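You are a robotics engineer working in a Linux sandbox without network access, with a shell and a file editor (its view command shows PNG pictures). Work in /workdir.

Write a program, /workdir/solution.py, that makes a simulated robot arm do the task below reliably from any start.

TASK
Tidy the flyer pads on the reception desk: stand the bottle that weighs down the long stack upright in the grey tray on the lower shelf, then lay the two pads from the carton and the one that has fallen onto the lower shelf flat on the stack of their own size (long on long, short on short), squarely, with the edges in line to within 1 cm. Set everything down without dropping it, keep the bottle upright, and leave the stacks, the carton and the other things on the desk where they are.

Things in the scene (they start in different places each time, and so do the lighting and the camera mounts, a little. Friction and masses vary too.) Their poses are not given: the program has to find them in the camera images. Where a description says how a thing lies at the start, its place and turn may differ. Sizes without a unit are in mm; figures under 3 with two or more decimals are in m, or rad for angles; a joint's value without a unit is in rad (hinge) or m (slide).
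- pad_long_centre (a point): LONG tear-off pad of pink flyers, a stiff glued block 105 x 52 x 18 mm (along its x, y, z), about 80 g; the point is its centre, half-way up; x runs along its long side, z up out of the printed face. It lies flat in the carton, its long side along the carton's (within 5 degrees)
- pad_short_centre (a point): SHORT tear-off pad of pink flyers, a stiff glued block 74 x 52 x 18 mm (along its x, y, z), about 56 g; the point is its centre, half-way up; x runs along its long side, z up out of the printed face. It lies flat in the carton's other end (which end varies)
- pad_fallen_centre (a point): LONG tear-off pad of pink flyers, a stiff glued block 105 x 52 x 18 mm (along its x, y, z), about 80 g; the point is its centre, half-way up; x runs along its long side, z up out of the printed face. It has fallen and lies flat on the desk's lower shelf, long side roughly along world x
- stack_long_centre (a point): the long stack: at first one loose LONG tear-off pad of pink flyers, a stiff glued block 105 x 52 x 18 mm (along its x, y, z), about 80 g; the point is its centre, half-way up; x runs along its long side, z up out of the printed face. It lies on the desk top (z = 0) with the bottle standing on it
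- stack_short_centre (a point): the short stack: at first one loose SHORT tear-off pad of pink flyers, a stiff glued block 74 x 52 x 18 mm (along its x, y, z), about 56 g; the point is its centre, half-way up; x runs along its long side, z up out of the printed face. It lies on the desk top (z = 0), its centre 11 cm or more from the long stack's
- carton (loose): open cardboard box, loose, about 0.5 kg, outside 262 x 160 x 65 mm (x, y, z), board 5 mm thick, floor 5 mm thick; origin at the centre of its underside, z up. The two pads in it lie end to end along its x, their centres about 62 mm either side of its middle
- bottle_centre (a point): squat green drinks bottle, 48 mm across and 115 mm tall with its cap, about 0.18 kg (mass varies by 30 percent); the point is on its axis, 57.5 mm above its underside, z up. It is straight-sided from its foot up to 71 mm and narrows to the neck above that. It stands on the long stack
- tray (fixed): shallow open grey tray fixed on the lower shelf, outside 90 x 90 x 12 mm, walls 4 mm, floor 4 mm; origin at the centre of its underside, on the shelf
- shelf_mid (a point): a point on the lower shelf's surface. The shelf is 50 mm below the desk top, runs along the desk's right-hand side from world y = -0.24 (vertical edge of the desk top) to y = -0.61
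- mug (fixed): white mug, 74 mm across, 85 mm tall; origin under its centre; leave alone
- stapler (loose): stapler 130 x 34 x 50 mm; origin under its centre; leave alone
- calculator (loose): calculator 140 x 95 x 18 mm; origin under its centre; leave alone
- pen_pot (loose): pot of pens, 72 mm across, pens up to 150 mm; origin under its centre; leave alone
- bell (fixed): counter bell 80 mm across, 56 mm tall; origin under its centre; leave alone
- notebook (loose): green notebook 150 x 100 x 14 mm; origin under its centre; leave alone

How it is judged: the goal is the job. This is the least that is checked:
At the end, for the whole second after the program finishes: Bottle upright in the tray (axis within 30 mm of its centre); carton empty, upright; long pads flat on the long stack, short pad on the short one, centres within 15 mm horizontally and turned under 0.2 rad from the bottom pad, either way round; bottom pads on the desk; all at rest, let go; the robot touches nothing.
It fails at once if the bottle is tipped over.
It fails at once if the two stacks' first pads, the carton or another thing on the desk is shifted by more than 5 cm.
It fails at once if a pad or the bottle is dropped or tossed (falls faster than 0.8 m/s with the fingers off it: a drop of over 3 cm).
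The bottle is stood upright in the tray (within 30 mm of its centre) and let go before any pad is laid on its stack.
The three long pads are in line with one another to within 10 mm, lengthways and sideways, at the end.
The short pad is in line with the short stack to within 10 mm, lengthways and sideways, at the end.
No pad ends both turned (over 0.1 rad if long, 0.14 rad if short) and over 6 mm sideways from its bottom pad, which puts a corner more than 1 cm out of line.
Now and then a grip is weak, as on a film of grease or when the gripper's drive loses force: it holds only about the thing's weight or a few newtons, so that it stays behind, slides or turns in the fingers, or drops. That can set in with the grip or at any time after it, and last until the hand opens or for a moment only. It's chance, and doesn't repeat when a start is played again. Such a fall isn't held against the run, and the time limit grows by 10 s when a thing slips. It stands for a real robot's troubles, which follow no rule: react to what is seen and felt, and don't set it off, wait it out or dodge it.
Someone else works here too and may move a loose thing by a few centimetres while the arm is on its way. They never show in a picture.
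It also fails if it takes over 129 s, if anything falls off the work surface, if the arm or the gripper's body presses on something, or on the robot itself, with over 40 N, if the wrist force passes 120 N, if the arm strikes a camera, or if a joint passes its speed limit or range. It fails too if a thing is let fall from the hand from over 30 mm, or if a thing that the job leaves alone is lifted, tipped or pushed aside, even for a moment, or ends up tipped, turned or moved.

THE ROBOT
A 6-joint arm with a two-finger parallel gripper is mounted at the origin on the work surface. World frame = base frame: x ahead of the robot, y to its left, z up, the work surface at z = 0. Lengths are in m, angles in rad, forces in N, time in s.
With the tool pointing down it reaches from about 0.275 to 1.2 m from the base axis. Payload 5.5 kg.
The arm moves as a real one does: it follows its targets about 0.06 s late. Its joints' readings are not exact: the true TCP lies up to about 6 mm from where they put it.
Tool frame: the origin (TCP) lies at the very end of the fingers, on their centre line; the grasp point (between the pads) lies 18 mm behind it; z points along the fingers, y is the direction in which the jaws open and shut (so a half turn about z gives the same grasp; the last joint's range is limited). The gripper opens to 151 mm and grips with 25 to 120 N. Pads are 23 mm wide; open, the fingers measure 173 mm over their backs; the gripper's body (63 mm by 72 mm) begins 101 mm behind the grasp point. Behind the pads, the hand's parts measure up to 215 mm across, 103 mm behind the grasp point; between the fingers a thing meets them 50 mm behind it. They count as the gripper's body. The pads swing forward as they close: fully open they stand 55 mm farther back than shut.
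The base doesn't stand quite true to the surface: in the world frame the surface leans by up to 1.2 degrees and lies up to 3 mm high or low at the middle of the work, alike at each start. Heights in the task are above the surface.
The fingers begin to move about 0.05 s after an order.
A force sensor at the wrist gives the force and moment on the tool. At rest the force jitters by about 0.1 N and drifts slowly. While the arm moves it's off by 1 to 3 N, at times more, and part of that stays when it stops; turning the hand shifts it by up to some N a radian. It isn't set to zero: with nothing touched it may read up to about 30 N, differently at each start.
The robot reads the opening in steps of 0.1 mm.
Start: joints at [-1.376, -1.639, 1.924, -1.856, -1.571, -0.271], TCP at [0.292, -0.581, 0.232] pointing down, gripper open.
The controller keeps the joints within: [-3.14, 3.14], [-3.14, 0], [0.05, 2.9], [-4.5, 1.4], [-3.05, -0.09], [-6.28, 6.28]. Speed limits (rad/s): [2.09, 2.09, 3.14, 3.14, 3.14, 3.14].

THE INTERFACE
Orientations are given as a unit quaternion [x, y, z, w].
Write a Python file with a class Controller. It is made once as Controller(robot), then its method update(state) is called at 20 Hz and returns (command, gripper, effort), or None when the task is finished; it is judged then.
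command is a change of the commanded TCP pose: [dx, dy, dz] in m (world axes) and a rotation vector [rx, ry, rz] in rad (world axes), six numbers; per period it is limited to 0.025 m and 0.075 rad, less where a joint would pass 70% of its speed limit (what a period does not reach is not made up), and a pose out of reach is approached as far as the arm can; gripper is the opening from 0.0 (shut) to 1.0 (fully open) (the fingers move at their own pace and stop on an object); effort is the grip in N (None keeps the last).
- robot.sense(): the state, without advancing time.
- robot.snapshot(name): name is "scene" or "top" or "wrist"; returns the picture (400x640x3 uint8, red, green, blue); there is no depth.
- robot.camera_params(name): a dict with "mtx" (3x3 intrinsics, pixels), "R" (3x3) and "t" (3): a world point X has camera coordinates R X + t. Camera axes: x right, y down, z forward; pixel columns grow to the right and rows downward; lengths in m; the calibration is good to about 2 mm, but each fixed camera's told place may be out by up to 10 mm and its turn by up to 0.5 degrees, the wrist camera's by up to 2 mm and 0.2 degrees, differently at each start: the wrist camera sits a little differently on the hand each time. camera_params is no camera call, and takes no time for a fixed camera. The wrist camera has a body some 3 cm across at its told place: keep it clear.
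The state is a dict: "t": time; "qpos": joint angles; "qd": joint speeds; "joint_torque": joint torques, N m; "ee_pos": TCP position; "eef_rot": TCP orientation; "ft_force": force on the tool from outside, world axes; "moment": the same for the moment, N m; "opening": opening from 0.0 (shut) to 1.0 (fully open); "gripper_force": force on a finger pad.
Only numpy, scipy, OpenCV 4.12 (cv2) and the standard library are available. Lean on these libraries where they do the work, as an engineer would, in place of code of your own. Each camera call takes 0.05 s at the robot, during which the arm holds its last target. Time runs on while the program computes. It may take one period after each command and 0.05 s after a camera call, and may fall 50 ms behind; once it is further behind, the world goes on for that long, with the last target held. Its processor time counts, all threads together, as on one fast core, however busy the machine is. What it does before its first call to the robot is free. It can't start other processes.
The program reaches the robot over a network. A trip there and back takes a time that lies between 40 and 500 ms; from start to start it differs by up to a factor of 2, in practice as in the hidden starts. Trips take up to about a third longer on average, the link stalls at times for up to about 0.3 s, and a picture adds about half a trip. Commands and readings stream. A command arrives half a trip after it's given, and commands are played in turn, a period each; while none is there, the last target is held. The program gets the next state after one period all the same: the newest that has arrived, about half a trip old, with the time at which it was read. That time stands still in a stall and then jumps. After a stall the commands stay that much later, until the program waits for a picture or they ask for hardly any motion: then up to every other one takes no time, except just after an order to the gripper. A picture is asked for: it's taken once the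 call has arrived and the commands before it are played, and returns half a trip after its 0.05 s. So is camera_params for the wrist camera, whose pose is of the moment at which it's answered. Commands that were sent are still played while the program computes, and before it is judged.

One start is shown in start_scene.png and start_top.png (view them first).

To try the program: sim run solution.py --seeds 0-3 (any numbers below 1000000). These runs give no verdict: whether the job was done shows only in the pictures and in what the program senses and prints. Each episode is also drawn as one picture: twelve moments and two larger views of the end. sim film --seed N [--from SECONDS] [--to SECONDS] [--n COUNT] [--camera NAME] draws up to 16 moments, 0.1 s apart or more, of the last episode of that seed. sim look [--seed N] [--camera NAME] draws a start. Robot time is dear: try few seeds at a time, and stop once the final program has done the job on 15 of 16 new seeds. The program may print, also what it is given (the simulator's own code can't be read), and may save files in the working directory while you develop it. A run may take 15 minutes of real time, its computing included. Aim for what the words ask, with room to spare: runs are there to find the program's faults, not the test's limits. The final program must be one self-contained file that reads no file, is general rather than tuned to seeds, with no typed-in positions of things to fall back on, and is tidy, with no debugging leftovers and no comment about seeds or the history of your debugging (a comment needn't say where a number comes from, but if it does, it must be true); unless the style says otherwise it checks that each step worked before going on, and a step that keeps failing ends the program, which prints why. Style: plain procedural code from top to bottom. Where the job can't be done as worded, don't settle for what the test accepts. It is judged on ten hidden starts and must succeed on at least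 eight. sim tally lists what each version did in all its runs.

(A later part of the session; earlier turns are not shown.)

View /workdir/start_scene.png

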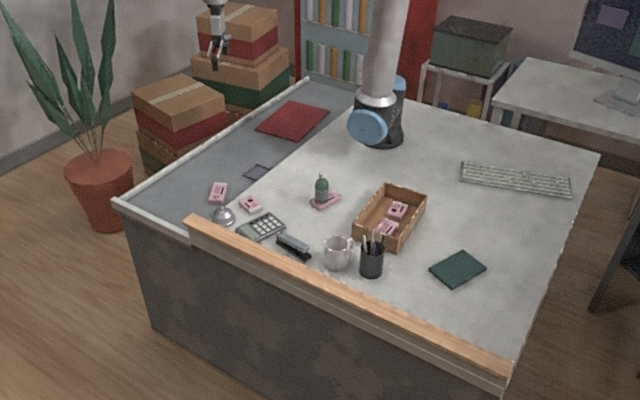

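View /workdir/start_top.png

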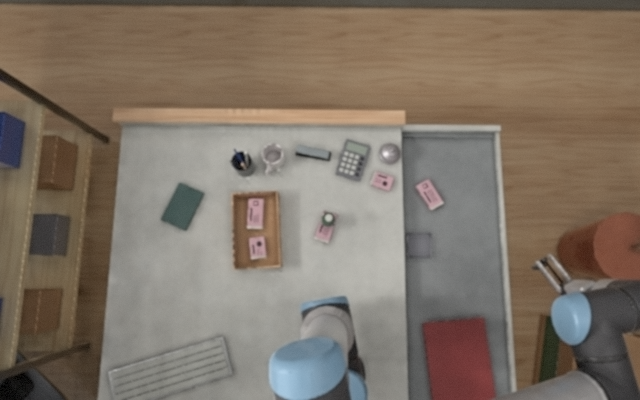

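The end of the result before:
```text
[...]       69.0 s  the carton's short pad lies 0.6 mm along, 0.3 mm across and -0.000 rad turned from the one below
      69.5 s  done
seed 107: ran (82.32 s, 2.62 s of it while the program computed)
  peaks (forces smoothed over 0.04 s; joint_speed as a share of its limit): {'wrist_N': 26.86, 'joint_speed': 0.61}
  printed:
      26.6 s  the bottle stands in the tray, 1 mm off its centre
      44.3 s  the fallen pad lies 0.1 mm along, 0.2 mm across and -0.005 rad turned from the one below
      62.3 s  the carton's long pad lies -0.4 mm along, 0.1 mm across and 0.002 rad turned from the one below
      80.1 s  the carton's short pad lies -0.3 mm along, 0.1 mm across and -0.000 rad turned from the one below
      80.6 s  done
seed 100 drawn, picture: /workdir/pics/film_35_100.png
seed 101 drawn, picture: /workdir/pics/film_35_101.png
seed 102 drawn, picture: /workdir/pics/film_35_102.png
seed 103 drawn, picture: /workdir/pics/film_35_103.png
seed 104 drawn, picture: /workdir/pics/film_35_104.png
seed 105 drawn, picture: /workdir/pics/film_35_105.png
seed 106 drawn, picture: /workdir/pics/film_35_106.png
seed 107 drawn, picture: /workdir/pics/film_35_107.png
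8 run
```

```bash
cd /workdir; sim film --seed 101 --from 27.6 --to 29.2 --n 12 --camera wrist; sim film --seed 105 --from 11.5 --to 24.5 --n 16 --camera wrist
```

```text
picture: /workdir/pics/part_0_101.png
picture: /workdir/pics/part_1_105.png
```

View /workdir/pics/part_0_101.png

View /workdir/pics/part_1_105.png

```bash
cd /workdir; sim run dev/wrap.py --seeds 105,101 > dev/o6.txt; sed -n '/^seed 105: /,/stands in the tray/p' dev/o6.txt | grep -v fit_pad; grep -E "^seed|GRIPF|trouble|no good|creep|done" dev/o6.txt
```

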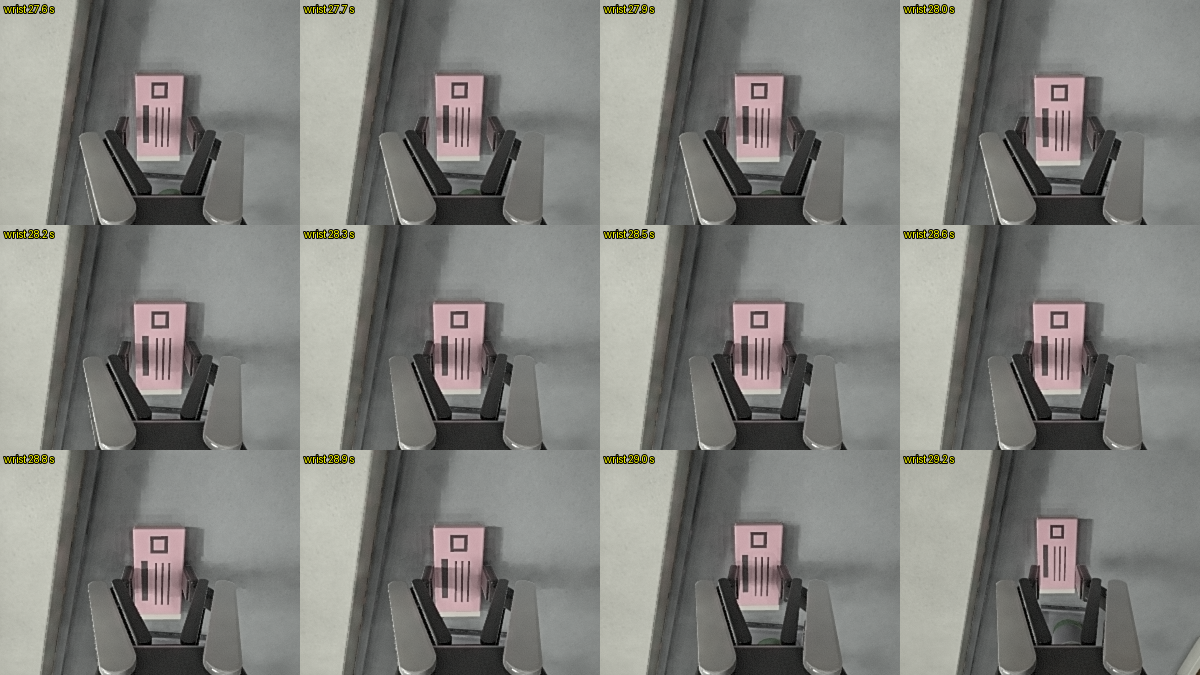

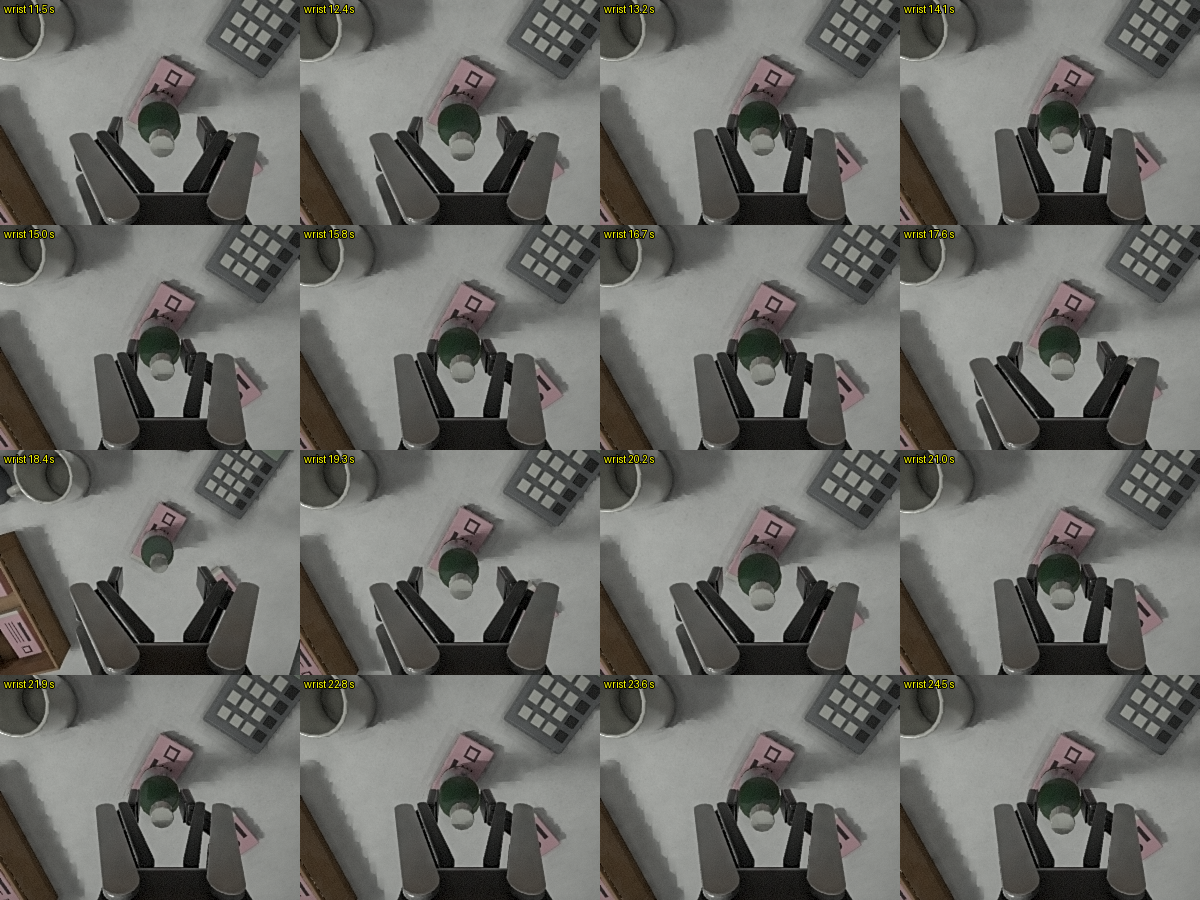

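```text
seed 105: ran (72.91 s, 2.41 s of it while the program computed)
  peaks (forces smoothed over 0.04 s; joint_speed as a share of its limit): {'wrist_N': 27.01, 'joint_speed': 0.43}; upsets: ['pad_fallen was moved 29 mm at 4.7 s']
  printed:
    /workdir/dev/log_57719.pkl
       [2.5] LOOK 0 [ 509.9 -375.   220. ] [ -90.   -0. -180.]  drift [ 0.  0. -0.] open 151.0 0
       [2.5] find_tray  [ 621.8 -314.7  -38. ] [9. 0. 0.] 
       [5.4] LOOK 1 [ 591.8 -314.7  105. ] [ -0.   0. 180.]  drift [-0. -0.  0.] open 151.0 0
       [5.4] find_tray  [ 631.5 -309.6  -44.5] [12.  0.  0.] 
       [7.9] LOOK 2 [579.2  43.3 220. ] [ -45.4   -0.  -180. ]  drift [-0.  0. -0.] open 151.0 0
       [7.9] find_bottle  [629.2  81.   18.7] [ 0.  -0.  -0.1] misfit=0.684
       [9.8] LOOK 3 [629.2  81.  149.2] [ -0.   0. 180.]  drift [-0. -0. -0.] open 80.0 0
       [9.8] find_bottle  [631.   83.4  17.3] [-0.  -1.   0.6] misfit=0.604
       [9.8] find_bottle  [629.1  82.6  14.8] [-0. -0.  0.] misfit=0.811
       [11.1] LOOK 4 [629.1  82.6  67.7] [  -0.    0. -180.]  drift [-0.  -0.  -0.1] open 80.0 0
       [11.1] find_bottle  [630.6  83.7  17.3] [-0.  -0.4  0.9] misfit=0.633
       [11.1] find_bottle  [629.4  82.6  15.6] [-0. -0.  0.] misfit=0.820
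       [13.0] LOOK 5 [629.3  82.7  80.5] [   0.    0. -180.]  drift [-0.2  0.  -0.1] open 45.6 36
       [13.0] find_bottle  [629.8  82.2  27.2] [-0.  -0.5  0.2] misfit=0.852
       [13.0] sight_held_bottle  [ 0.5  0.4 53.3] [   0.     0.5 -179.8] 
       [17.2] LOOK 6 [ 631.5 -309.5   32.6] [  -0.   -0. -180.]  drift [ 0.   0.1 -0. ] open 45.6 36
       [17.2] find_bottle  [ 631.2 -310.5  -20.3] [-0.   0.  -0.1] misfit=1.063
       [17.2] sight_held_bottle  [-0.3  1.  52.9] [ -0.   -0.  179.9] 
       [20.9] creep touch z-goal 14.5 [-1.5  1.  10.3]
       [22.6] LOOK 7 [ 631.6 -309.7   85.2] [  0.  -0. 180.]  drift [ 0.1 -0.1  0.2] open 64.0 0
       [22.6] find_bottle  [ 628.5 -308.1  -54. ] [0.  0.7 1.6] misfit=1.148
       [22.6] find_bottle  [ 630.7 -310.   -50.4] [0. 0. 0.] misfit=1.339
      22.6 s  the bottle stands in the tray, 1 mm off its centre
seed 105: ran (72.91 s, 2.41 s of it while the program computed)
       [20.9] creep touch z-goal 14.5 [-1.5  1.  10.3]
       [37.8] creep touch z-goal 3.7 [-3.9 -0.1 10.5]
       [53.2] creep touch z-goal 5.2 [-4.3  0.8 11.4]
       [69.3] creep touch z-goal 5.8 [-4.2  1.2 13.2]
      71.3 s  done
seed 101: ran (75.1 s, 2.12 s of it while the program computed)
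       [21.7] creep touch z-goal 14.5 [-1.1  1.1  9.1]
       [37.6] creep touch z-goal 4.7 [-2.5  0.1  8.4]
       [55.6] creep touch z-goal 3.8 [-4.1  0.6 13.1]
       [71.3] creep touch z-goal 5.8 [-2.9 -0.5  9. ]
      73.4 s  done
seed 101 drawn, picture: /workdir/pics/film_37_101.png
seed 105 drawn, picture: /workdir/pics/film_37_105.png
```

```bash
cd /workdir && md5sum solution.py && sim run solution.py --seeds 108-115 2>&1 | tail -150
```

```text
2e605feedcb27d239941487c89291cf7  solution.py
seed 108: ran (12.41 s, 0.95 s of it while the program computed)
  peaks (forces smoothed over 0.04 s; joint_speed as a share of its limit): {'wrist_N': 6.41, 'joint_speed': 0.38}; upsets: ['pad_fallen was moved 27 mm at 4.5 s']
  printed:
      11.0 s  stopped: the bottle and the stacks are not to be seen on the desk
seed 109: ran (71.24 s, 2.28 s of it while the program computed)
  peaks (forces smoothed over 0.04 s; joint_speed as a share of its limit): {'wrist_N': 27.1, 'joint_speed': 0.41}
  printed:
      20.6 s  the bottle stands in the tray, 1 mm off its centre
      35.0 s  the fallen pad lies 0.2 mm along, -0.2 mm across and -0.002 rad turned from the one below
      51.9 s  the carton's long pad lies 0.0 mm along, 0.3 mm across and -0.000 rad turned from the one below
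      69.2 s  the carton's short pad lies 1.0 mm along, -0.2 mm across and -0.004 rad turned from the one below
      69.7 s  done
seed 110: ran (85.86 s, 3.6 s of it while the program computed)
  peaks (forces smoothed over 0.04 s; joint_speed as a share of its limit): {'wrist_N': 23.9, 'joint_speed': 0.39}
  printed:
      16.5 s  no good hold of the bottle
      24.1 s  no good hold of the bottle
      36.9 s  the bottle stands in the tray, 1 mm off its centre
      51.3 s  the fallen pad lies -0.3 mm along, 0.1 mm across and 0.001 rad turned from the one below
      67.3 s  the carton's long pad lies -0.1 mm along, 0.1 mm across and -0.003 rad turned from the one below
      83.8 s  the carton's short pad lies -0.1 mm along, -0.3 mm across and 0.000 rad turned from the one below
      84.3 s  done
seed 111: ran (73.63 s, 2.9 s of it while the program computed)
  peaks (forces smoothed over 0.04 s; joint_speed as a share of its limit): {'wrist_N': 30.08, 'joint_speed': 0.57}
  printed:
      22.1 s  the bottle stands in the tray, 1 mm off its centre
      37.9 s  the fallen pad lies 0.4 mm along, 0.4 mm across and -0.000 rad turned from the one below
      54.3 s  the carton's long pad lies 0.1 mm along, -0.3 mm across and -0.002 rad turned from the one below
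      71.6 s  the carton's short pad lies 0.1 mm along, -0.1 mm across and -0.000 rad turned from the one below
      72.1 s  done
seed 112: ran (76.37 s, 2.9 s of it while the program computed)
  peaks (forces smoothed over 0.04 s; joint_speed as a share of its limit): {'wrist_N': 33.66, 'joint_speed': 0.56}
  printed:
      12.6 s  trouble with the bottle: lost
      27.9 s  the bottle stands in the tray, 1 mm off its centre
      44.0 s  the fallen pad lies -0.2 mm along, -0.1 mm across and 0.001 rad turned from the one below
      58.7 s  the carton's long pad lies -0.4 mm along, 0.1 mm across and 0.001 rad turned from the one below
      74.4 s  the carton's short pad lies 0.1 mm along, 0.2 mm across and -0.004 rad turned from the one below
      74.8 s  done
seed 113: ran (87.86 s, 2.84 s of it while the program computed)
  peaks (forces smoothed over 0.04 s; joint_speed as a share of its limit): {'wrist_N': 28.2, 'joint_speed': 0.57}
  printed:
      24.7 s  the bottle stands in the tray, 0 mm off its centre
      30.1 s  trouble with the fallen pad: lost
      34.9 s  trouble with the fallen pad: lost
      51.7 s  the fallen pad lies 0.0 mm along, 0.0 mm across and 0.000 rad turned from the one below
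      69.0 s  the carton's long pad lies 0.2 mm along, 0.4 mm across and -0.002 rad turned from the one below
      85.7 s  the carton's short pad lies -0.5 mm along, -0.4 mm across and -0.004 rad turned from the one below
      86.2 s  done
seed 114: ran (81.33 s, 2.95 s of it while the program computed)
  peaks (forces smoothed over 0.04 s; joint_speed as a share of its limit): {'wrist_N': 25.5, 'joint_speed': 0.55}
  printed:
      23.2 s  the bottle stands in the tray, 1 mm off its centre
      28.8 s  trouble with the fallen pad: lost
      44.8 s  the fallen pad lies -0.0 mm along, -0.4 mm across and -0.001 rad turned from the one below
      62.9 s  the carton's long pad lies -0.1 mm along, -0.1 mm across and -0.000 rad turned from the one below
      79.2 s  the carton's short pad lies 0.4 mm along, 0.2 mm across and -0.008 rad turned from the one below
      79.7 s  done
seed 115: ran (77.83 s, 2.42 s of it while the program computed)
  peaks (forces smoothed over 0.04 s; joint_speed as a share of its limit): {'wrist_N': 21.28, 'joint_speed': 0.55}
  printed:
      22.2 s  the bottle stands in the tray, 2 mm off its centre
      38.5 s  the fallen pad lies 0.1 mm along, -0.2 mm across and -0.001 rad turned from the one below
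      57.7 s  the carton's long pad lies -0.3 mm along, -0.1 mm across and 0.002 rad turned from the one below
      75.8 s  the carton's short pad lies 0.1 mm along, 0.3 mm across and -0.003 rad turned from the one below
      76.2 s  done
seed 108 drawn, picture: /workdir/pics/film_45_108.png
seed 109 drawn, picture: /workdir/pics/film_45_109.png
seed 110 drawn, picture: /workdir/pics/film_45_110.png
seed 111 drawn, picture: /workdir/pics/film_45_111.png
seed 112 drawn, picture: /workdir/pics/film_45_112.png
seed 113 drawn, picture: /workdir/pics/film_45_113.png
seed 114 drawn, picture: /workdir/pics/film_45_114.png
seed 115 drawn, picture: /workdir/pics/film_45_115.png
8 run
```

View /workdir/pics/film_45_108.png

```bash
cd /workdir && python3 -c "
import cv2
print(cv2.imread('pics/film_45_109.png').shape)"; cat solution.py
```

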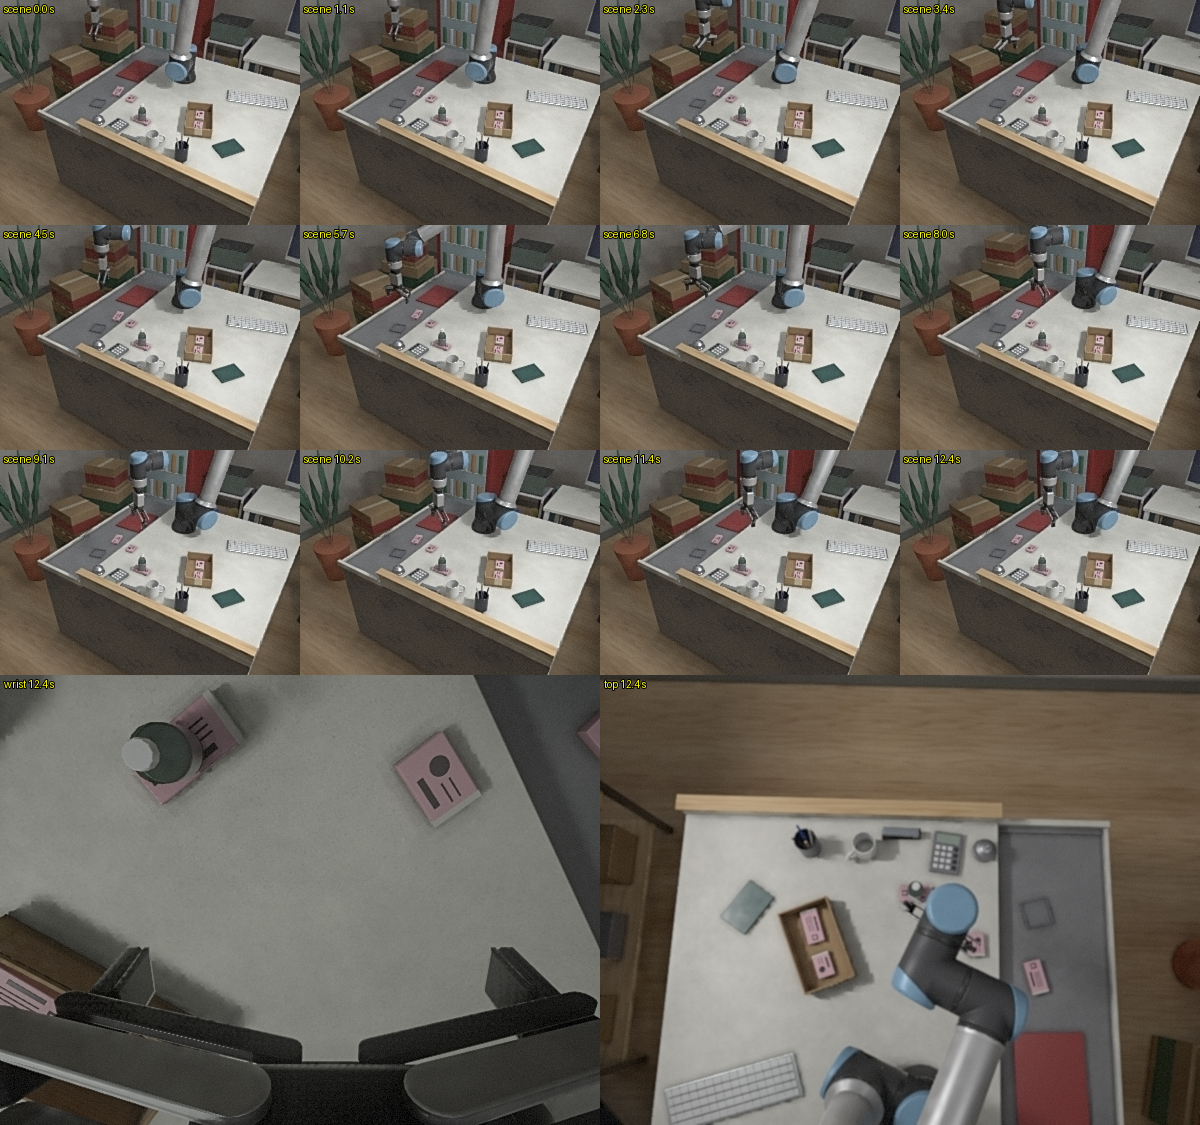

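```text
(1125, 1200, 3)
"""Tidy the flyer pads: bottle into the tray, then each loose pad onto the stack of its size.

The top camera gives a rough plan of the desk. Every grasp and every placing is measured with the
wrist camera, so that the errors of the joints and of the camera's mount mostly cancel. The job is
a generator that yields one command per period; it starts at tidy_desk(), near the end of the file.
Lengths are in metres. A pad's pose is that of the centre of its printed face, a bottle's that of
the centre of its foot.
"""
from functools import partial
from itertools import product
from types import SimpleNamespace as Record

import cv2
import numpy as np
from scipy.ndimage import map_coordinates
from scipy.optimize import least_squares, minimize
from scipy.spatial.transform import Rotation

cv2.setNumThreads(1)

# The things.
PAD_LENGTH = {"long": 0.105, "short": 0.074}
PAD_WIDTH, PAD_HEIGHT = 0.052, 0.018
CARTON_SIZE, CARTON_BOARD = (0.262, 0.160, 0.065), 0.005
TRAY_SIDE, TRAY_HEIGHT, TRAY_BOARD = 0.090, 0.012, 0.004
SHELF_Z, SHELF_Y = -0.050, (-0.61, -0.24)
BOTTLE_RADIUS, BOTTLE_HEIGHT = 0.024, 0.115
MUG_HEIGHT, PENS_HEIGHT = 0.085, 0.150
# The outline that the bottle shows above its label, and its cap's, as (height, radius).
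BOTTLE_GREEN = ((0.0535, 0.0234), (0.071, 0.023), (0.100, 0.010))
BOTTLE_CAP = ((0.1015, 0.012), (0.115, 0.012))
# The print on the pads in mm, x towards the glued end: bars (x0, x1, y0, y1) and discs (x, y, r).
PRINT_BARS = {
    "long": ((-16.8, 33.2, 10, 12), (-16.8, 33.2, 3, 5), (-16.8, 33.2, -4, -2),
             (-19.5, 27.5, -18.5, -11.5), (-45.3, -27.7, 5.8, 8.8), (-45.3, -27.7, -8.8, -5.8),
             (-45.3, -42.3, -8.8, 8.8), (-30.7, -27.7, -8.8, 8.8)),
    "short": ((3, 25, 8, 10), (3, 25, -1, 1), (-13, 20.5, -18.5, -11.5)),
}
PRINT_DISCS = {"long": (), "short": ((-12, 7.4, 9.8),)}

# The hand. Each finger swings on a link; its parts are given as (start behind the fingertip,
# thickness outside the gripping face, half width).
FULL_OPENING, FINGER_LINK = 0.151, 0.080
FINGER_PARTS = ((0.0, 0.011, 0.012), (0.040, 0.019, 0.013), (0.060, 0.032, 0.021))

# How the job is done.
GRIP_FORCE = 35.0
SQUEEZE = 0.012          # the fingers are ordered this much narrower than what they hold
JAW_GAP = 0.006          # room between each finger and a pad before gripping and after letting go
TIP_HEIGHT = 0.007       # fingertips above the underside of a pad
BOTTLE_GRIP = 0.053      # TCP above the bottle's foot: on the straight part, the cap clear of the hand
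BOTTLE_OPENING = 0.080
HEADROOM = 0.020         # over the things passed on the way
OVERVIEW_HEIGHT = 0.22
CREEP_LEAD = 0.0015      # contact is stiff and news of it comes late: never order more than this ahead
TOUCH_FORCE, BUMP_FORCE = 5.0, 20.0
IN_LINE, SQUARE = 0.004, 0.05    # a pad farther off or more turned than this is laid again
TRIES = 4
PERIOD = 0.05

UP = np.array([0.0, 0.0, 1.0])
POINT_DOWN = Rotation.from_euler("x", np.pi)


class JobFailed(Exception):
    """A step could not be done; the message says why."""


# ---------------------------------------------------------------- geometry

def about_z(angle):
    return Rotation.from_euler("z", angle)


def yaw_of(rot):
    x, y, _ = rot.apply([1, 0, 0])
    return np.arctan2(y, x)


def tilt_of(rot):
    """Angle between a frame's z axis and the vertical."""
    return np.arccos(min(1.0, abs(rot.apply(UP)[2])))


def pose(pos, rot=Rotation.identity()):
    return Record(pos=np.array(pos, float), rot=rot)


def tool_pose(state):
    return pose(state["ee_pos"], Rotation.from_quat(state["eef_rot"]))


def camera_pose(params):
    rot = Rotation.from_matrix(np.transpose(params["R"]))
    return pose(-rot.apply(params["t"]), rot)


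def compose(a, b):
    return pose(a.pos + a.rot.apply(b.pos), a.rot * b.rot)


def inverse(a):
    return pose(-a.rot.inv().apply(a.pos), a.rot.inv())


def flat_distance(a, b):
    return np.linalg.norm(a[:2] - b[:2])


def turn_between(a, b):
    return (a.rot * b.rot.inv()).magnitude()


def raised(frame, height):
    return pose(frame.pos + height * UP, frame.rot)


def pointing_down(point, z, yaw):
    return pose([point[0], point[1], z], about_z(yaw) * POINT_DOWN)


def levelled(frame, limit=0.1):
    """The frame set level if its tilt is no more than measuring gives for a thing that stands flat."""
    return pose(frame.pos, about_z(yaw_of(frame.rot))) if tilt_of(frame.rot) < limit else frame


def either_way(rot, yaw):
    """Of a rotation and its half turn about its own z, the one nearer a yaw."""
    both = [rot, rot * about_z(np.pi)]
    return min(both, key=lambda one: abs(yaw_of(one) - yaw))


def spread_of(points):
    """A level frame at the middle of some points, with x the way they spread most."""
    x, y = np.linalg.eigh(np.cov(points[:, :2].T))[1][:, 1]
    return pose(points.mean(axis=0), about_z(np.arctan2(y, x)))


def box_corners(frame, xs, ys, zs):
    return frame.pos + frame.rot.apply(list(product(xs, ys, zs)))


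def pad_corners(kind, face):
    x, y = PAD_LENGTH[kind] / 2, PAD_WIDTH / 2
    return box_corners(face, (-x, x), (-y, y), (-PAD_HEIGHT, 0))


def bottle_outline(foot):
    """Points whose convex hull is the bottle."""
    angles = np.linspace(0, 2 * np.pi, 16, endpoint=False)
    rings = ((0, BOTTLE_RADIUS),) + BOTTLE_GREEN + BOTTLE_CAP
    return foot.pos + foot.rot.apply([(r * np.cos(a), r * np.sin(a), z) for z, r in rings for a in angles])


def tip_setback(opening):
    """How far the fingertips stand behind the TCP."""
    return FINGER_LINK - np.sqrt(FINGER_LINK ** 2 - (opening / 2) ** 2)


# ---------------------------------------------------------------- pictures

def make_view(image, mtx, camera):
    """A picture with its camera's pose and its layers.

    red, blue: log ratios to green, zero for grey; light: log brightness; free: not hidden by the hand.
    """
    smooth = np.log(cv2.GaussianBlur(image.astype(np.float32), (0, 0), 0.8) + 4)
    red, blue = smooth[..., 0] - smooth[..., 1], smooth[..., 2] - smooth[..., 1]
    grey = np.hypot(red, blue) < 0.15
    red, blue = red - np.median(red[grey][::7]), blue - np.median(blue[grey][::7])
    return Record(mtx=mtx, camera=camera, to_camera=camera.rot.inv().as_matrix(), image=image,
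                  red=red, blue=blue, light=np.log(cv2.cvtColor(image, cv2.COLOR_RGB2GRAY).astype(np.float32) + 4),
                  pink=(red > 0.075) & (red < 0.5) & (blue > -0.02),
                  brown=(red > 0.08) & (blue < -0.09),
                  free=np.ones(red.shape, bool))


def project(view, points):
    pixels = (points - view.camera.pos) @ (view.mtx @ view.to_camera).T
    return np.clip(pixels[..., :2] / np.maximum(pixels[..., 2:], 0.01), -5000, 5000)


def rays(view, pixels):
    return np.c_[pixels, np.ones(len(pixels))] @ np.linalg.inv(view.mtx @ view.to_camera).T


def on_level(view, pixel, z):
    """The point at height z that a pixel shows."""
    ray = rays(view, [pixel])[0]
    return view.camera.pos + ray * (z - view.camera.pos[2]) / ray[2]


def silhouette(view, points, grow=0):
    """Mask of the convex hull of some points, grown by so many pixels."""
    hull = cv2.convexHull(np.round(project(view, points) * 16).astype(np.int32))
    mask = cv2.fillConvexPoly(np.zeros(view.free.shape, np.uint8), hull, 1, shift=4)
    if grow:
        cv2.polylines(mask, [hull], True, 1, 2 * grow, shift=4)
    return mask > 0


def hand_mask(view, tool, opening):
    """Where the hand is in the wrist picture."""
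    back = tip_setback(opening)
    mask = silhouette(view, box_corners(tool, (-0.018, 0.018), (-0.036, 0.036), (-0.16, -0.123)), 2)
    for side in (-1, 1):
        face = opening / 2
        finger = box_corners(tool, (-0.012, 0.012), (side * face, side * (face + 0.011)), (-back - 0.04, -back))
        joints = [box_corners(tool, (-width, width), (side * (face + inner), side * (face + outer)), [-back - z])
                  for width, inner, outer, z in ((0.013, 0.005, 0.019, 0.043), (0.021, 0.012, 0.032, 0.065))]
        root = box_corners(tool, (-0.018, 0.018), (side * 0.009, side * 0.042), [-0.123])
        mask |= silhouette(view, finger, 1) | silhouette(view, np.vstack(joints + [root]), 2)
    return mask


def rectify(view, layer, frame, half_size, step):
    """Resample a picture layer on the xy plane of a frame: x along the columns, y along the rows."""
    nx, ny = np.round(np.broadcast_to(half_size, 2) / step).astype(int)
    axes = frame.rot.as_matrix()[:, :2] * step
    corner = frame.pos - axes @ [nx, ny] - view.camera.pos
    warp = view.mtx @ view.to_camera @ np.c_[axes, corner]
    return cv2.warpPerspective(layer, warp, (2 * nx + 1, 2 * ny + 1),
                               flags=cv2.INTER_LINEAR | cv2.WARP_INVERSE_MAP)


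def weighted_blur(values, weight, sigma):
    return cv2.GaussianBlur(values * weight, (0, 0), sigma) / (cv2.GaussianBlur(weight, (0, 0), sigma) + 1e-4)


def blobs(mask, least_area):
    """(centre pixel, area, mask) of each large enough patch, the largest first."""
    count, labels, stats, centres = cv2.connectedComponentsWithStats(mask.astype(np.uint8))
    order = sorted(range(1, count), key=lambda i: -stats[i, cv2.CC_STAT_AREA])
    return [(centres[i], stats[i, cv2.CC_STAT_AREA], labels == i)
            for i in order if stats[i, cv2.CC_STAT_AREA] >= least_area]


# ---------------------------------------------------------------- finding pads

def draw_print(kind):
    """The middle of a pad's face at 1 mm per pixel (paper 1, ink 0), and each pixel's place on the pad."""
    nx, ny, fine = int(PAD_LENGTH[kind] * 500) - 4, 23, 9
    x, y = np.meshgrid(*[(np.arange((2 * n + 1) * fine) + 0.5) / fine - n - 0.5 for n in (nx, ny)])
    paper = np.ones(x.shape, np.float32)
    for x0, x1, y0, y1 in PRINT_BARS[kind]:
        paper[(x > x0) & (x < x1) & (y > y0) & (y < y1)] = 0
    for x0, y0, radius in PRINT_DISCS[kind]:
        paper[np.hypot(x - x0, y - y0) < radius] = 0
    x, y = np.meshgrid(np.arange(-nx, nx + 1), np.arange(-ny, ny + 1))
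    return cv2.resize(paper, x.shape[::-1], interpolation=cv2.INTER_AREA), np.dstack([x, y, 0 * x]) / 1000


PRINTS = {kind: draw_print(kind) for kind in PAD_LENGTH}


def fit_pad(view, kind, guess, free, flat):
    """Refine a pad's pose by matching its print. The result has a score and the share of the face seen.

    The tilt stays as guessed if the pad is known to lie flat, or is too much hidden to tell.
    """
    paper, places = PRINTS[kind]
    face = pose(guess.pos, guess.rot)

    def shifted(change):
        return pose(face.pos + change[:3] / 1000, Rotation.from_rotvec(change[3:] / 50) * face.rot)

    def sample(layer, at):
        pixels = project(view, at.pos + places @ at.rot.as_matrix().T)
        return map_coordinates(layer, [pixels[..., 1], pixels[..., 0]], order=1, output=float)

    def detail(values):
        values = (weighted_blur(values, weight, sigma) - weighted_blur(values, weight, 5)) * weight
        return values.ravel() / (np.linalg.norm(values) + 1e-9)

    def mismatch(change):
        return np.r_[detail(sample(view.light, shifted(change))) - wanted, stiffness * restraint * change]

    for sigma, stiffness in ((2.0, 0.004), (0.8, 0.001)):
        weight = (sample(free.view(np.uint8), face) > 0.99).astype(float)
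        wanted = detail(paper.astype(float))
        restraint = np.array([1, 1, 1, 200, 200, 1] if flat or weight.mean() < 0.7 else 1)
        result = least_squares(mismatch, np.zeros(6), method="lm", x_scale=1.0, ftol=1e-3, max_nfev=70)
        face = shifted(result.x)
    face.score, face.seen = 1 - np.sum(result.fun[:-6] ** 2) / 2, weight.mean()
    return face


def find_pads(view, kind, plane, radius, free, flat=False, turns=np.radians(np.arange(0, 360, 5))):
    """Yield, best match first, the pads of a kind that lie near a frame's xy plane and origin."""
    step = 0.002
    paper = cv2.GaussianBlur(PRINTS[kind][0], (0, 0), 1.5)[1::2, ::2]
    paper = paper - cv2.GaussianBlur(paper, (0, 0), 3.5)
    rows, columns = paper.shape
    half = radius + PAD_LENGTH[kind] / 2
    padlike = free & (cv2.morphologyEx((view.pink & free).view(np.uint8), cv2.MORPH_CLOSE, np.ones((41, 41))) > 0)
    weight = rectify(view, padlike.astype(np.float32), plane, half, step)
    light = rectify(view, cv2.GaussianBlur(view.light, (0, 0), 1.0), plane, half, step)
    layers = np.dstack([(light - weighted_blur(light, weight, 3.5)) * weight, weight])
    middle = len(light) // 2
    peaks = []
    for turn in turns:
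        spin = cv2.getRotationMatrix2D((middle, middle), np.degrees(turn), 1)
        light, cover = cv2.split(cv2.warpAffine(layers, spin, light.shape))
        match = cv2.matchTemplate(light, paper, cv2.TM_CCORR)
        energy, cover = [cv2.boxFilter(a, -1, (columns, rows), anchor=(0, 0), normalize=False)
                         [:match.shape[0], :match.shape[1]] for a in (light ** 2, cover)]
        match *= (cover > 0.3 * paper.size) / np.sqrt(np.maximum(energy, 1) * np.sum(paper ** 2))
        for row, column in np.argwhere((match > 0.35) & (match == cv2.dilate(match, np.ones((15, 15))))):
            offset = [(column + columns // 2 - middle) * step, (row + rows // 2 - middle) * step, 0]
            peaks.append((match[row, column], compose(plane, pose(about_z(turn).apply(offset), about_z(turn)))))
    found, tried = [], []
    for _, guess in sorted(peaks, key=lambda peak: -peak[0]):
        if any(np.linalg.norm(guess.pos - face.pos) < 0.04 for face in found) or any(
                np.linalg.norm(guess.pos - old.pos) < 0.008 and turn_between(guess, old) < 0.3
                for old in tried):
            continue
        tried.append(guess)
        face = fit_pad(view, kind, guess, padlike, flat)
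        foreign = rectify(view, (free & ~padlike).view(np.uint8), face, (PAD_LENGTH[kind] * 0.45, 0.023), step).mean()
        least_score = 0.85 if face.seen > 0.7 and tilt_of(face.rot) < 0.15 else 0.92
        if face.score > least_score and face.seen > 0.25 and foreign < 0.25:
            found.append(face)
            yield face
        if len(tried) - len(found) == 2:
            return


# ---------------------------------------------------------------- finding the other things

def sharp_edge(view, patch):
    """The edge pixels of a roughly known patch: half-way between the colours just inside and just outside."""
    x, y, width, height = cv2.boundingRect(cv2.dilate(patch.view(np.uint8), None, iterations=8))
    window = np.s_[y:y + height, x:x + width]
    colour, patch = view.image[window].astype(np.float32), patch[window].astype(np.uint8)
    core, near, far = cv2.erode(patch, None), *(cv2.dilate(patch, None, iterations=n) for n in (3, 5))
    inside, outside = (weighted_blur(colour, np.dstack([zone] * 3).astype(np.float32), 4)
                       for zone in (core, far - near))
    alike = np.sum((colour - (inside + outside) / 2) * (inside - outside), axis=2) > 0
    patch = cv2.morphologyEx(core | near & alike, cv2.MORPH_OPEN, np.ones((5, 5)))
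< truncated lines 341-790 >
...e(desk.bottle), 4)
        spot = max(desk.stack_spots, key=lambda spot: flat_distance(spot, desk.bottle.pos))
        short = next(find_pads(view, "short", pose(spot), 0.06, free, flat=True), None)
        long = next(find_pads(view, "long", pose(desk.bottle.pos), 0.05, free, flat=True), None)
        if short:
            desk.stacks = {"short": [Record(kind="short", face=short)],
                           "long": [Record(kind="long", face=long or pose(desk.bottle.pos))]}
            for face in filter(None, (short, long)):
                note_height(desk, face, PAD_HEIGHT)
            desk.bottle.pos[2] = PAD_HEIGHT + surface_error(desk, desk.bottle.pos)
            return
    raise JobFailed("the bottle and the stacks are not to be seen on the desk")


# ---------------------------------------------------------------- the bottle

def sight_pad_under_bottle(view, desk, foot):
    """Measure the long stack where it shows beside the bottle; a closer look corrects all heights."""
    bottom = desk.stacks["long"][0]
    free = view.free & ~silhouette(view, bottle_outline(foot), 4)
    face = next(find_pads(view, "long", bottom.face, 0.05, free, flat=True), None)
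    if face and abs(face.pos[2] - bottom.face.pos[2]) < 0.012:
        bottom.face = face
        error = face.pos[2] - PAD_HEIGHT - surface_error(desk, face.pos)
        desk.heights = [(x, y, z + error) for x, y, z in desk.heights]


def sight_standing_bottle(view, desk):
    """Update the pose of the bottle, which stands on the long stack, in the tray, or on the furniture."""
    foot = find_bottle(view, pose(desk.bottle.pos), (1, 1, 0.05, 0.1))
    if not foot or tilt_of(foot.rot) > 0.25:
        return False
    if flat_distance(foot.pos, desk.stacks["long"][0].face.pos) < 0.1:
        sight_pad_under_bottle(view, desk, foot)
    if flat_distance(foot.pos, desk.tray.pos) < TRAY_SIDE / 2:
        level = SHELF_Z + TRAY_BOARD
    elif any(flat_distance(foot.pos, pad.face.pos) < PAD_LENGTH[pad.kind] / 2 for pad in all_pads(desk)):
        level = floor_under(foot.pos) + PAD_HEIGHT
    else:
        level = floor_under(foot.pos)
    guess = pose([foot.pos[0], foot.pos[1], level + surface_error(desk, foot.pos)])
    if abs(foot.pos[2] - guess.pos[2]) > 0.03:
        return False
    desk.bottle = pose((find_bottle(view, guess, (1, 1, 0.0002, 0.002)) or guess).pos)
    return True


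def sight_held_bottle(view, held):
    """The bottle's pose in the tool frame; it can slide down and swing between the fingers."""
    foot = find_bottle(view, compose(view.tool, held), (0.001, 0.001, 0.02, 0.2))
    return foot and compose(inverse(view.tool), foot)


def pick_up_bottle(arm, desk):
    """Grip the bottle and lift it a little. Returns its pose in the tool frame, or None if it isn't held well."""
    arm.jaws = BOTTLE_OPENING
    for height in (BOTTLE_HEIGHT + HEADROOM, BOTTLE_GRIP):
        aim = desk.bottle.pos
        if height == BOTTLE_GRIP:
            yield from move(arm, pointing_down(aim, arm.target.pos[2], 0))
        if (yield from travel(arm, desk, pointing_down(aim, aim[2] + height, 0))):
            return None
        if not sight_standing_bottle((yield from look(arm)), desk):
            yield from move(arm, pointing_down(aim, OVERVIEW_HEIGHT, 0))
            if not sight_standing_bottle((yield from look(arm)), desk):
                raise JobFailed("the bottle is not to be seen standing upright")
            return None
    if flat_distance(desk.bottle.pos, aim) > 0.012:
        return None
    hand = pointing_down(desk.bottle.pos, desk.bottle.pos[2] + BOTTLE_GRIP, 0)
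    yield from move(arm, hand)
    held = compose(inverse(hand), desk.bottle)
    if (yield from grip(arm, 2 * BOTTLE_RADIUS)) and not (yield from move(arm, raised(hand, 0.012))):
        held.first_sight = seen = sight_held_bottle((yield from look(arm)), held)
        if seen and grips_firmly(arm) and abs(seen.pos[2] - held.pos[2]) < 0.006 and tilt_of(seen.rot) < 0.1:
            return held
        yield from creep(arm, hand.pos[2])
    yield from let_go(arm, BOTTLE_OPENING)
    return None


def stand_bottle_in_tray(arm, desk, held):
    """Carry the held bottle to the tray and set it down. Returns None, or what went wrong."""
    goal = pose(np.r_[desk.tray.pos[:2], SHELF_Z + TRAY_BOARD + surface_error(desk, desk.tray.pos)])
    hand = placing_pose(held, goal, bottle_outline)
    desk.bottle = None
    trouble = yield from travel(arm, desk, raised(hand, 0.03), hang=BOTTLE_GRIP)
    if trouble:
        return trouble
    seen = sight_held_bottle((yield from look(arm)), held.first_sight)
    if has_lost_hold(arm):
        return "lost"
    if seen and np.linalg.norm(seen.pos - held.first_sight.pos) > 0.003:
        say(arm, "the bottle has slipped in the fingers")
        hand = placing_pose(compose(compose(seen, inverse(held.first_sight)), held), goal, bottle_outline)
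    trouble = (yield from move(arm, raised(hand, 0.009))) or (yield from creep(arm, hand.pos[2] - 0.015))
    return None if trouble == "touch" else trouble


def move_bottle(arm, desk):
    """Take the bottle to the tray, again and again until it is seen standing there."""
    for _ in range(TRIES + 1):
        held = yield from pick_up_bottle(arm, desk)
        if not held:
            say(arm, "no good hold of the bottle")
            continue
        trouble = yield from stand_bottle_in_tray(arm, desk, held)
        if trouble:
            say(arm, f"trouble with the bottle: {trouble}")
        spot = arm.state["ee_pos"]
        desk.bottle = pose([spot[0], spot[1], floor_under(spot)])
        yield from release(arm, 2 * (BOTTLE_RADIUS + JAW_GAP) + 0.004, trouble)
        top = desk.bottle.pos[2] + BOTTLE_HEIGHT + HEADROOM
        yield from move(arm, raised(arm.target, max(0.01, top - arm.target.pos[2])))
        if sight_standing_bottle((yield from look(arm)), desk):
            off = np.abs(compose(inverse(desk.tray), desk.bottle).pos[:2]).max()
            if off < TRAY_SIDE / 2 - TRAY_BOARD - BOTTLE_RADIUS:
                say(arm, f"the bottle stands in the tray, {off * 1000:.0f} mm off its centre")
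                return
    raise JobFailed("the bottle could not be stood in the tray")


# ---------------------------------------------------------------- the pads

def search_for_pad(arm, desk, pad):
    """Find a pad that isn't where it was, from higher up; it may lie aslant on something."""
    spot, first_yaw = pad.face.pos, yaw_of(arm.target.rot)
    slants = Rotation.from_rotvec([(0, 0, 0), (0.4, 0, 0), (-0.4, 0, 0), (0, 0.4, 0), (0, -0.4, 0)])
    for yaw in (first_yaw, first_yaw - np.copysign(np.pi / 2, first_yaw)):
        yield from travel(arm, desk, pointing_down(spot, 0.18, yaw))
        yield from let_go(arm, FULL_OPENING)
        view = yield from look(arm)
        for centre, _, _ in stray_pink(view, other_pads(desk, pad))[:3]:
            point = on_level(view, centre, floor_under(on_level(view, centre, 0)) + 0.03)
            if sight_pad(view, desk, pad, [pose(point, slant) for slant in slants], 0.045):
                return
    raise JobFailed(f"{pad.name} is not to be seen lying face up")


def pick_up_pad(arm, desk, pad):
    """Grip a pad, after a look from above and one from just over it. Returns its pose in the tool frame, or None."""
    yaw = np.clip(yaw_of(either_way(desk.stacks[pad.kind][-1].face.rot, 0)), -1, 1)
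    grasp, poised = plan_grasp(desk, pad, yaw), False
    for _ in range(2 * TRIES):
        arm.jaws = grasp.width + 2 * JAW_GAP
        aim = compose(grasp.hand, pose([0, 0, -PAD_HEIGHT]))
        if not poised:
            aim = pointing_down(pad.face.pos, clear_height(desk, aim.pos, aim.pos), yaw_of(aim.rot))
        if (yield from travel(arm, desk, aim)):
            return None
        view = yield from look(arm)
        if not sight_pad(view, desk, pad, [levelled(pad.face)], 0.06):
            yield from search_for_pad(arm, desk, pad)
            grasp, poised = plan_grasp(desk, pad, yaw), False
            continue
        hand = compose(levelled(pad.face), grasp.in_pad)
        if poised and flat_distance(hand.pos, grasp.hand.pos) < 0.005 and turn_between(hand, grasp.hand) < 0.15:
            break
        if not poised and flat_distance(pad.face.pos, desk.carton.pos) < 0.22:
            desk.carton = fit_carton(view, desk.carton)
        grasp, poised = plan_grasp(desk, pad, np.clip(yaw_of(aim.rot), -1.4, 1.4)), pad.face.seen > 0.7
        if poised and (grasp.room < -0.003 or tilt_of(grasp.hand.rot) > 0.55):
            raise JobFailed(f"there is no room for the fingers beside {pad.name}")
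    else:
        raise JobFailed(f"the hand could not be lined up with {pad.name}")
    if (yield from move(arm, hand)):
        return None
    if not (yield from grip(arm, grasp.width)):
        yield from let_go(arm, grasp.width + 2 * JAW_GAP)
        return None
    return compose(inverse(hand), pad.face)


def sight_stack(view, stack, held_face):
    """Update a stack's pose from its top pad, seen past the held one. Returns the share of that pad seen."""
    top = stack[-1]
    free = view.free & ~silhouette(view, pad_corners(top.kind, held_face), 3)
    face = next(find_pads(view, top.kind, pose(top.face.pos), 0.06, free, flat=True), None)
    if not face or abs(face.pos[2] - top.face.pos[2]) > 0.015:
        return 0
    for depth, pad in enumerate(reversed(stack)):
        pad.face = raised(levelled(face), -depth * PAD_HEIGHT)
    return face.seen


def pose_on_stack(desk, pad, held, yaw):
    """The hand's pose that lays the held pad on its stack, of the two ways round the one nearer a yaw."""
    top = desk.stacks[pad.kind][-1].face
    hands = [placing_pose(held, compose(top, pose(PAD_HEIGHT * UP, about_z(turn))), partial(pad_corners, pad.kind))
             for turn in (0, np.pi)]
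    return min(hands, key=lambda hand: abs(yaw_of(hand.rot) - yaw))


def lay_on_stack(arm, desk, pad, held):
    """Carry the held pad to its stack and set it down. Returns None, or what went wrong."""
    stack = desk.stacks[pad.kind]
    poise = PAD_HEIGHT - TIP_HEIGHT + 0.003    # the fingertips are then above where the pad's face will be
    hand, extra_height, doubted = pose_on_stack(desk, pad, held, 0), 0, False
    for _ in range(TRIES):
        # The held pad hides what is under it, so the stack is measured from a little way back.
        front, _, hang = pad_corners(pad.kind, held).max(axis=0)
        yaw = yaw_of(hand.rot)
        spot = hand.pos - about_z(yaw).apply([front + 0.03, 0, 0])
        height = clear_height(desk, spot, hand.pos) + hang + extra_height
        trouble = yield from travel(arm, desk, pointing_down(spot, height, yaw), hang)
        if trouble:
            return trouble
        view = yield from look(arm)
        if has_lost_hold(arm):
            return "lost"
        held = sight_held_pad(view, pad, held) or held
        seen = sight_stack(view, stack, compose(view.tool, held))
        hand = pose_on_stack(desk, pad, held, yaw)
        if seen < 0.7:
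            extra_height = 0.04
            continue
        # Just over the stack: has the pad slipped, does the stack show where it should not?
        trouble = yield from travel(arm, desk, raised(hand, poise), hang)
        if trouble:
            return trouble
        view = yield from look(arm)
        if has_lost_hold(arm):
            return "lost"
        held = sight_held_pad(view, pad, held) or held
        pad.face = compose(view.tool, held)
        if doubted or all(flat_distance(on_level(view, centre, stack[-1].face.pos[2]), hand.pos) > 0.075
                          for centre, _, _ in stray_pink(view, all_pads(desk))):
            break
        say(arm, f"the {pad.kind} stack seems to have moved")
        doubted = True
    else:
        raise JobFailed(f"the {pad.kind} stack is not to be seen")
    hand = pose_on_stack(desk, pad, held, yaw)
    trouble = (yield from move(arm, raised(hand, poise))) or (yield from creep(arm, hand.pos[2] - 0.004))
    pad.face = compose(arm.target, held)
    return None if trouble == "touch" else trouble


def stack_pad(arm, desk, pad):
    """Take a pad to its stack, again and again until it is seen lying in line."""
    stack = desk.stacks[pad.kind]
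    for _ in range(TRIES + 1):
        held = yield from pick_up_pad(arm, desk, pad)
        if not held:
            say(arm, f"no good hold of {pad.name}")
            continue
        opening = arm.hold + 2 * JAW_GAP
        trouble = yield from lay_on_stack(arm, desk, pad, held)
        if trouble:
            say(arm, f"trouble with {pad.name}: {trouble}")
            spot = arm.state["ee_pos"]
            pad.face = pose([spot[0], spot[1], floor_under(spot) + PAD_HEIGHT], about_z(yaw_of(arm.target.rot)))
        yield from release(arm, opening, trouble)
        if trouble:
            continue
        yield from move(arm, raised(arm.target, 0.06))
        if not sight_pad((yield from look(arm)), desk, pad, [levelled(pad.face, np.pi)], 0.04):
            continue
        offset = compose(inverse(stack[-1].face), pad.face)
        along, across, height = offset.pos - PAD_HEIGHT * UP
        turn = yaw_of(either_way(offset.rot, 0))
        say(arm, f"{pad.name} lies {along * 1000:.1f} mm along, {across * 1000:.1f} mm across "
                 f"and {turn:.3f} rad turned from the one below")
        if max(abs(along), abs(across)) < IN_LINE and abs(turn) < SQUARE and abs(height) < PAD_HEIGHT / 2:
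            pad.face = levelled(pad.face, np.pi)
            desk.loose.remove(pad)
            stack.append(pad)
            return
    raise JobFailed(f"{pad.name} could not be laid in line")


# ---------------------------------------------------------------- the job

def tidy_desk(arm):
    wrist, top = arm.robot.camera_params("wrist"), arm.robot.camera_params("top")
    arm.mtx, arm.camera = np.array(wrist["mtx"]), compose(inverse(arm.target), camera_pose(wrist))
    for _ in range(TRIES):
        desk = survey_from_above(make_view(arm.robot.snapshot("top"), np.array(top["mtx"]), camera_pose(top)))
        if desk:
            break
    else:
        raise JobFailed("the pads are not all to be seen from above")
    yield from survey_shelf(arm, desk)
    yield from survey_stacks(arm, desk)
    yield from move_bottle(arm, desk)
    for pad in list(desk.loose):
        yield from stack_pad(arm, desk, pad)
    yield from move(arm, raised(arm.target, 0.04))
    say(arm, "done")


class Controller:
    def __init__(self, robot):
        state = robot.sense()
        self.arm = Record(robot=robot, state=state, target=tool_pose(state), jaws=FULL_OPENING, hold=None,
                          free_force=np.array(state["ft_force"]))
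        self.job = tidy_desk(self.arm)

    def update(self, state):
        self.arm.state = state
        try:
            return next(self.job, None)
        except JobFailed as reason:
            say(self.arm, f"stopped: {reason}")
            return None
```

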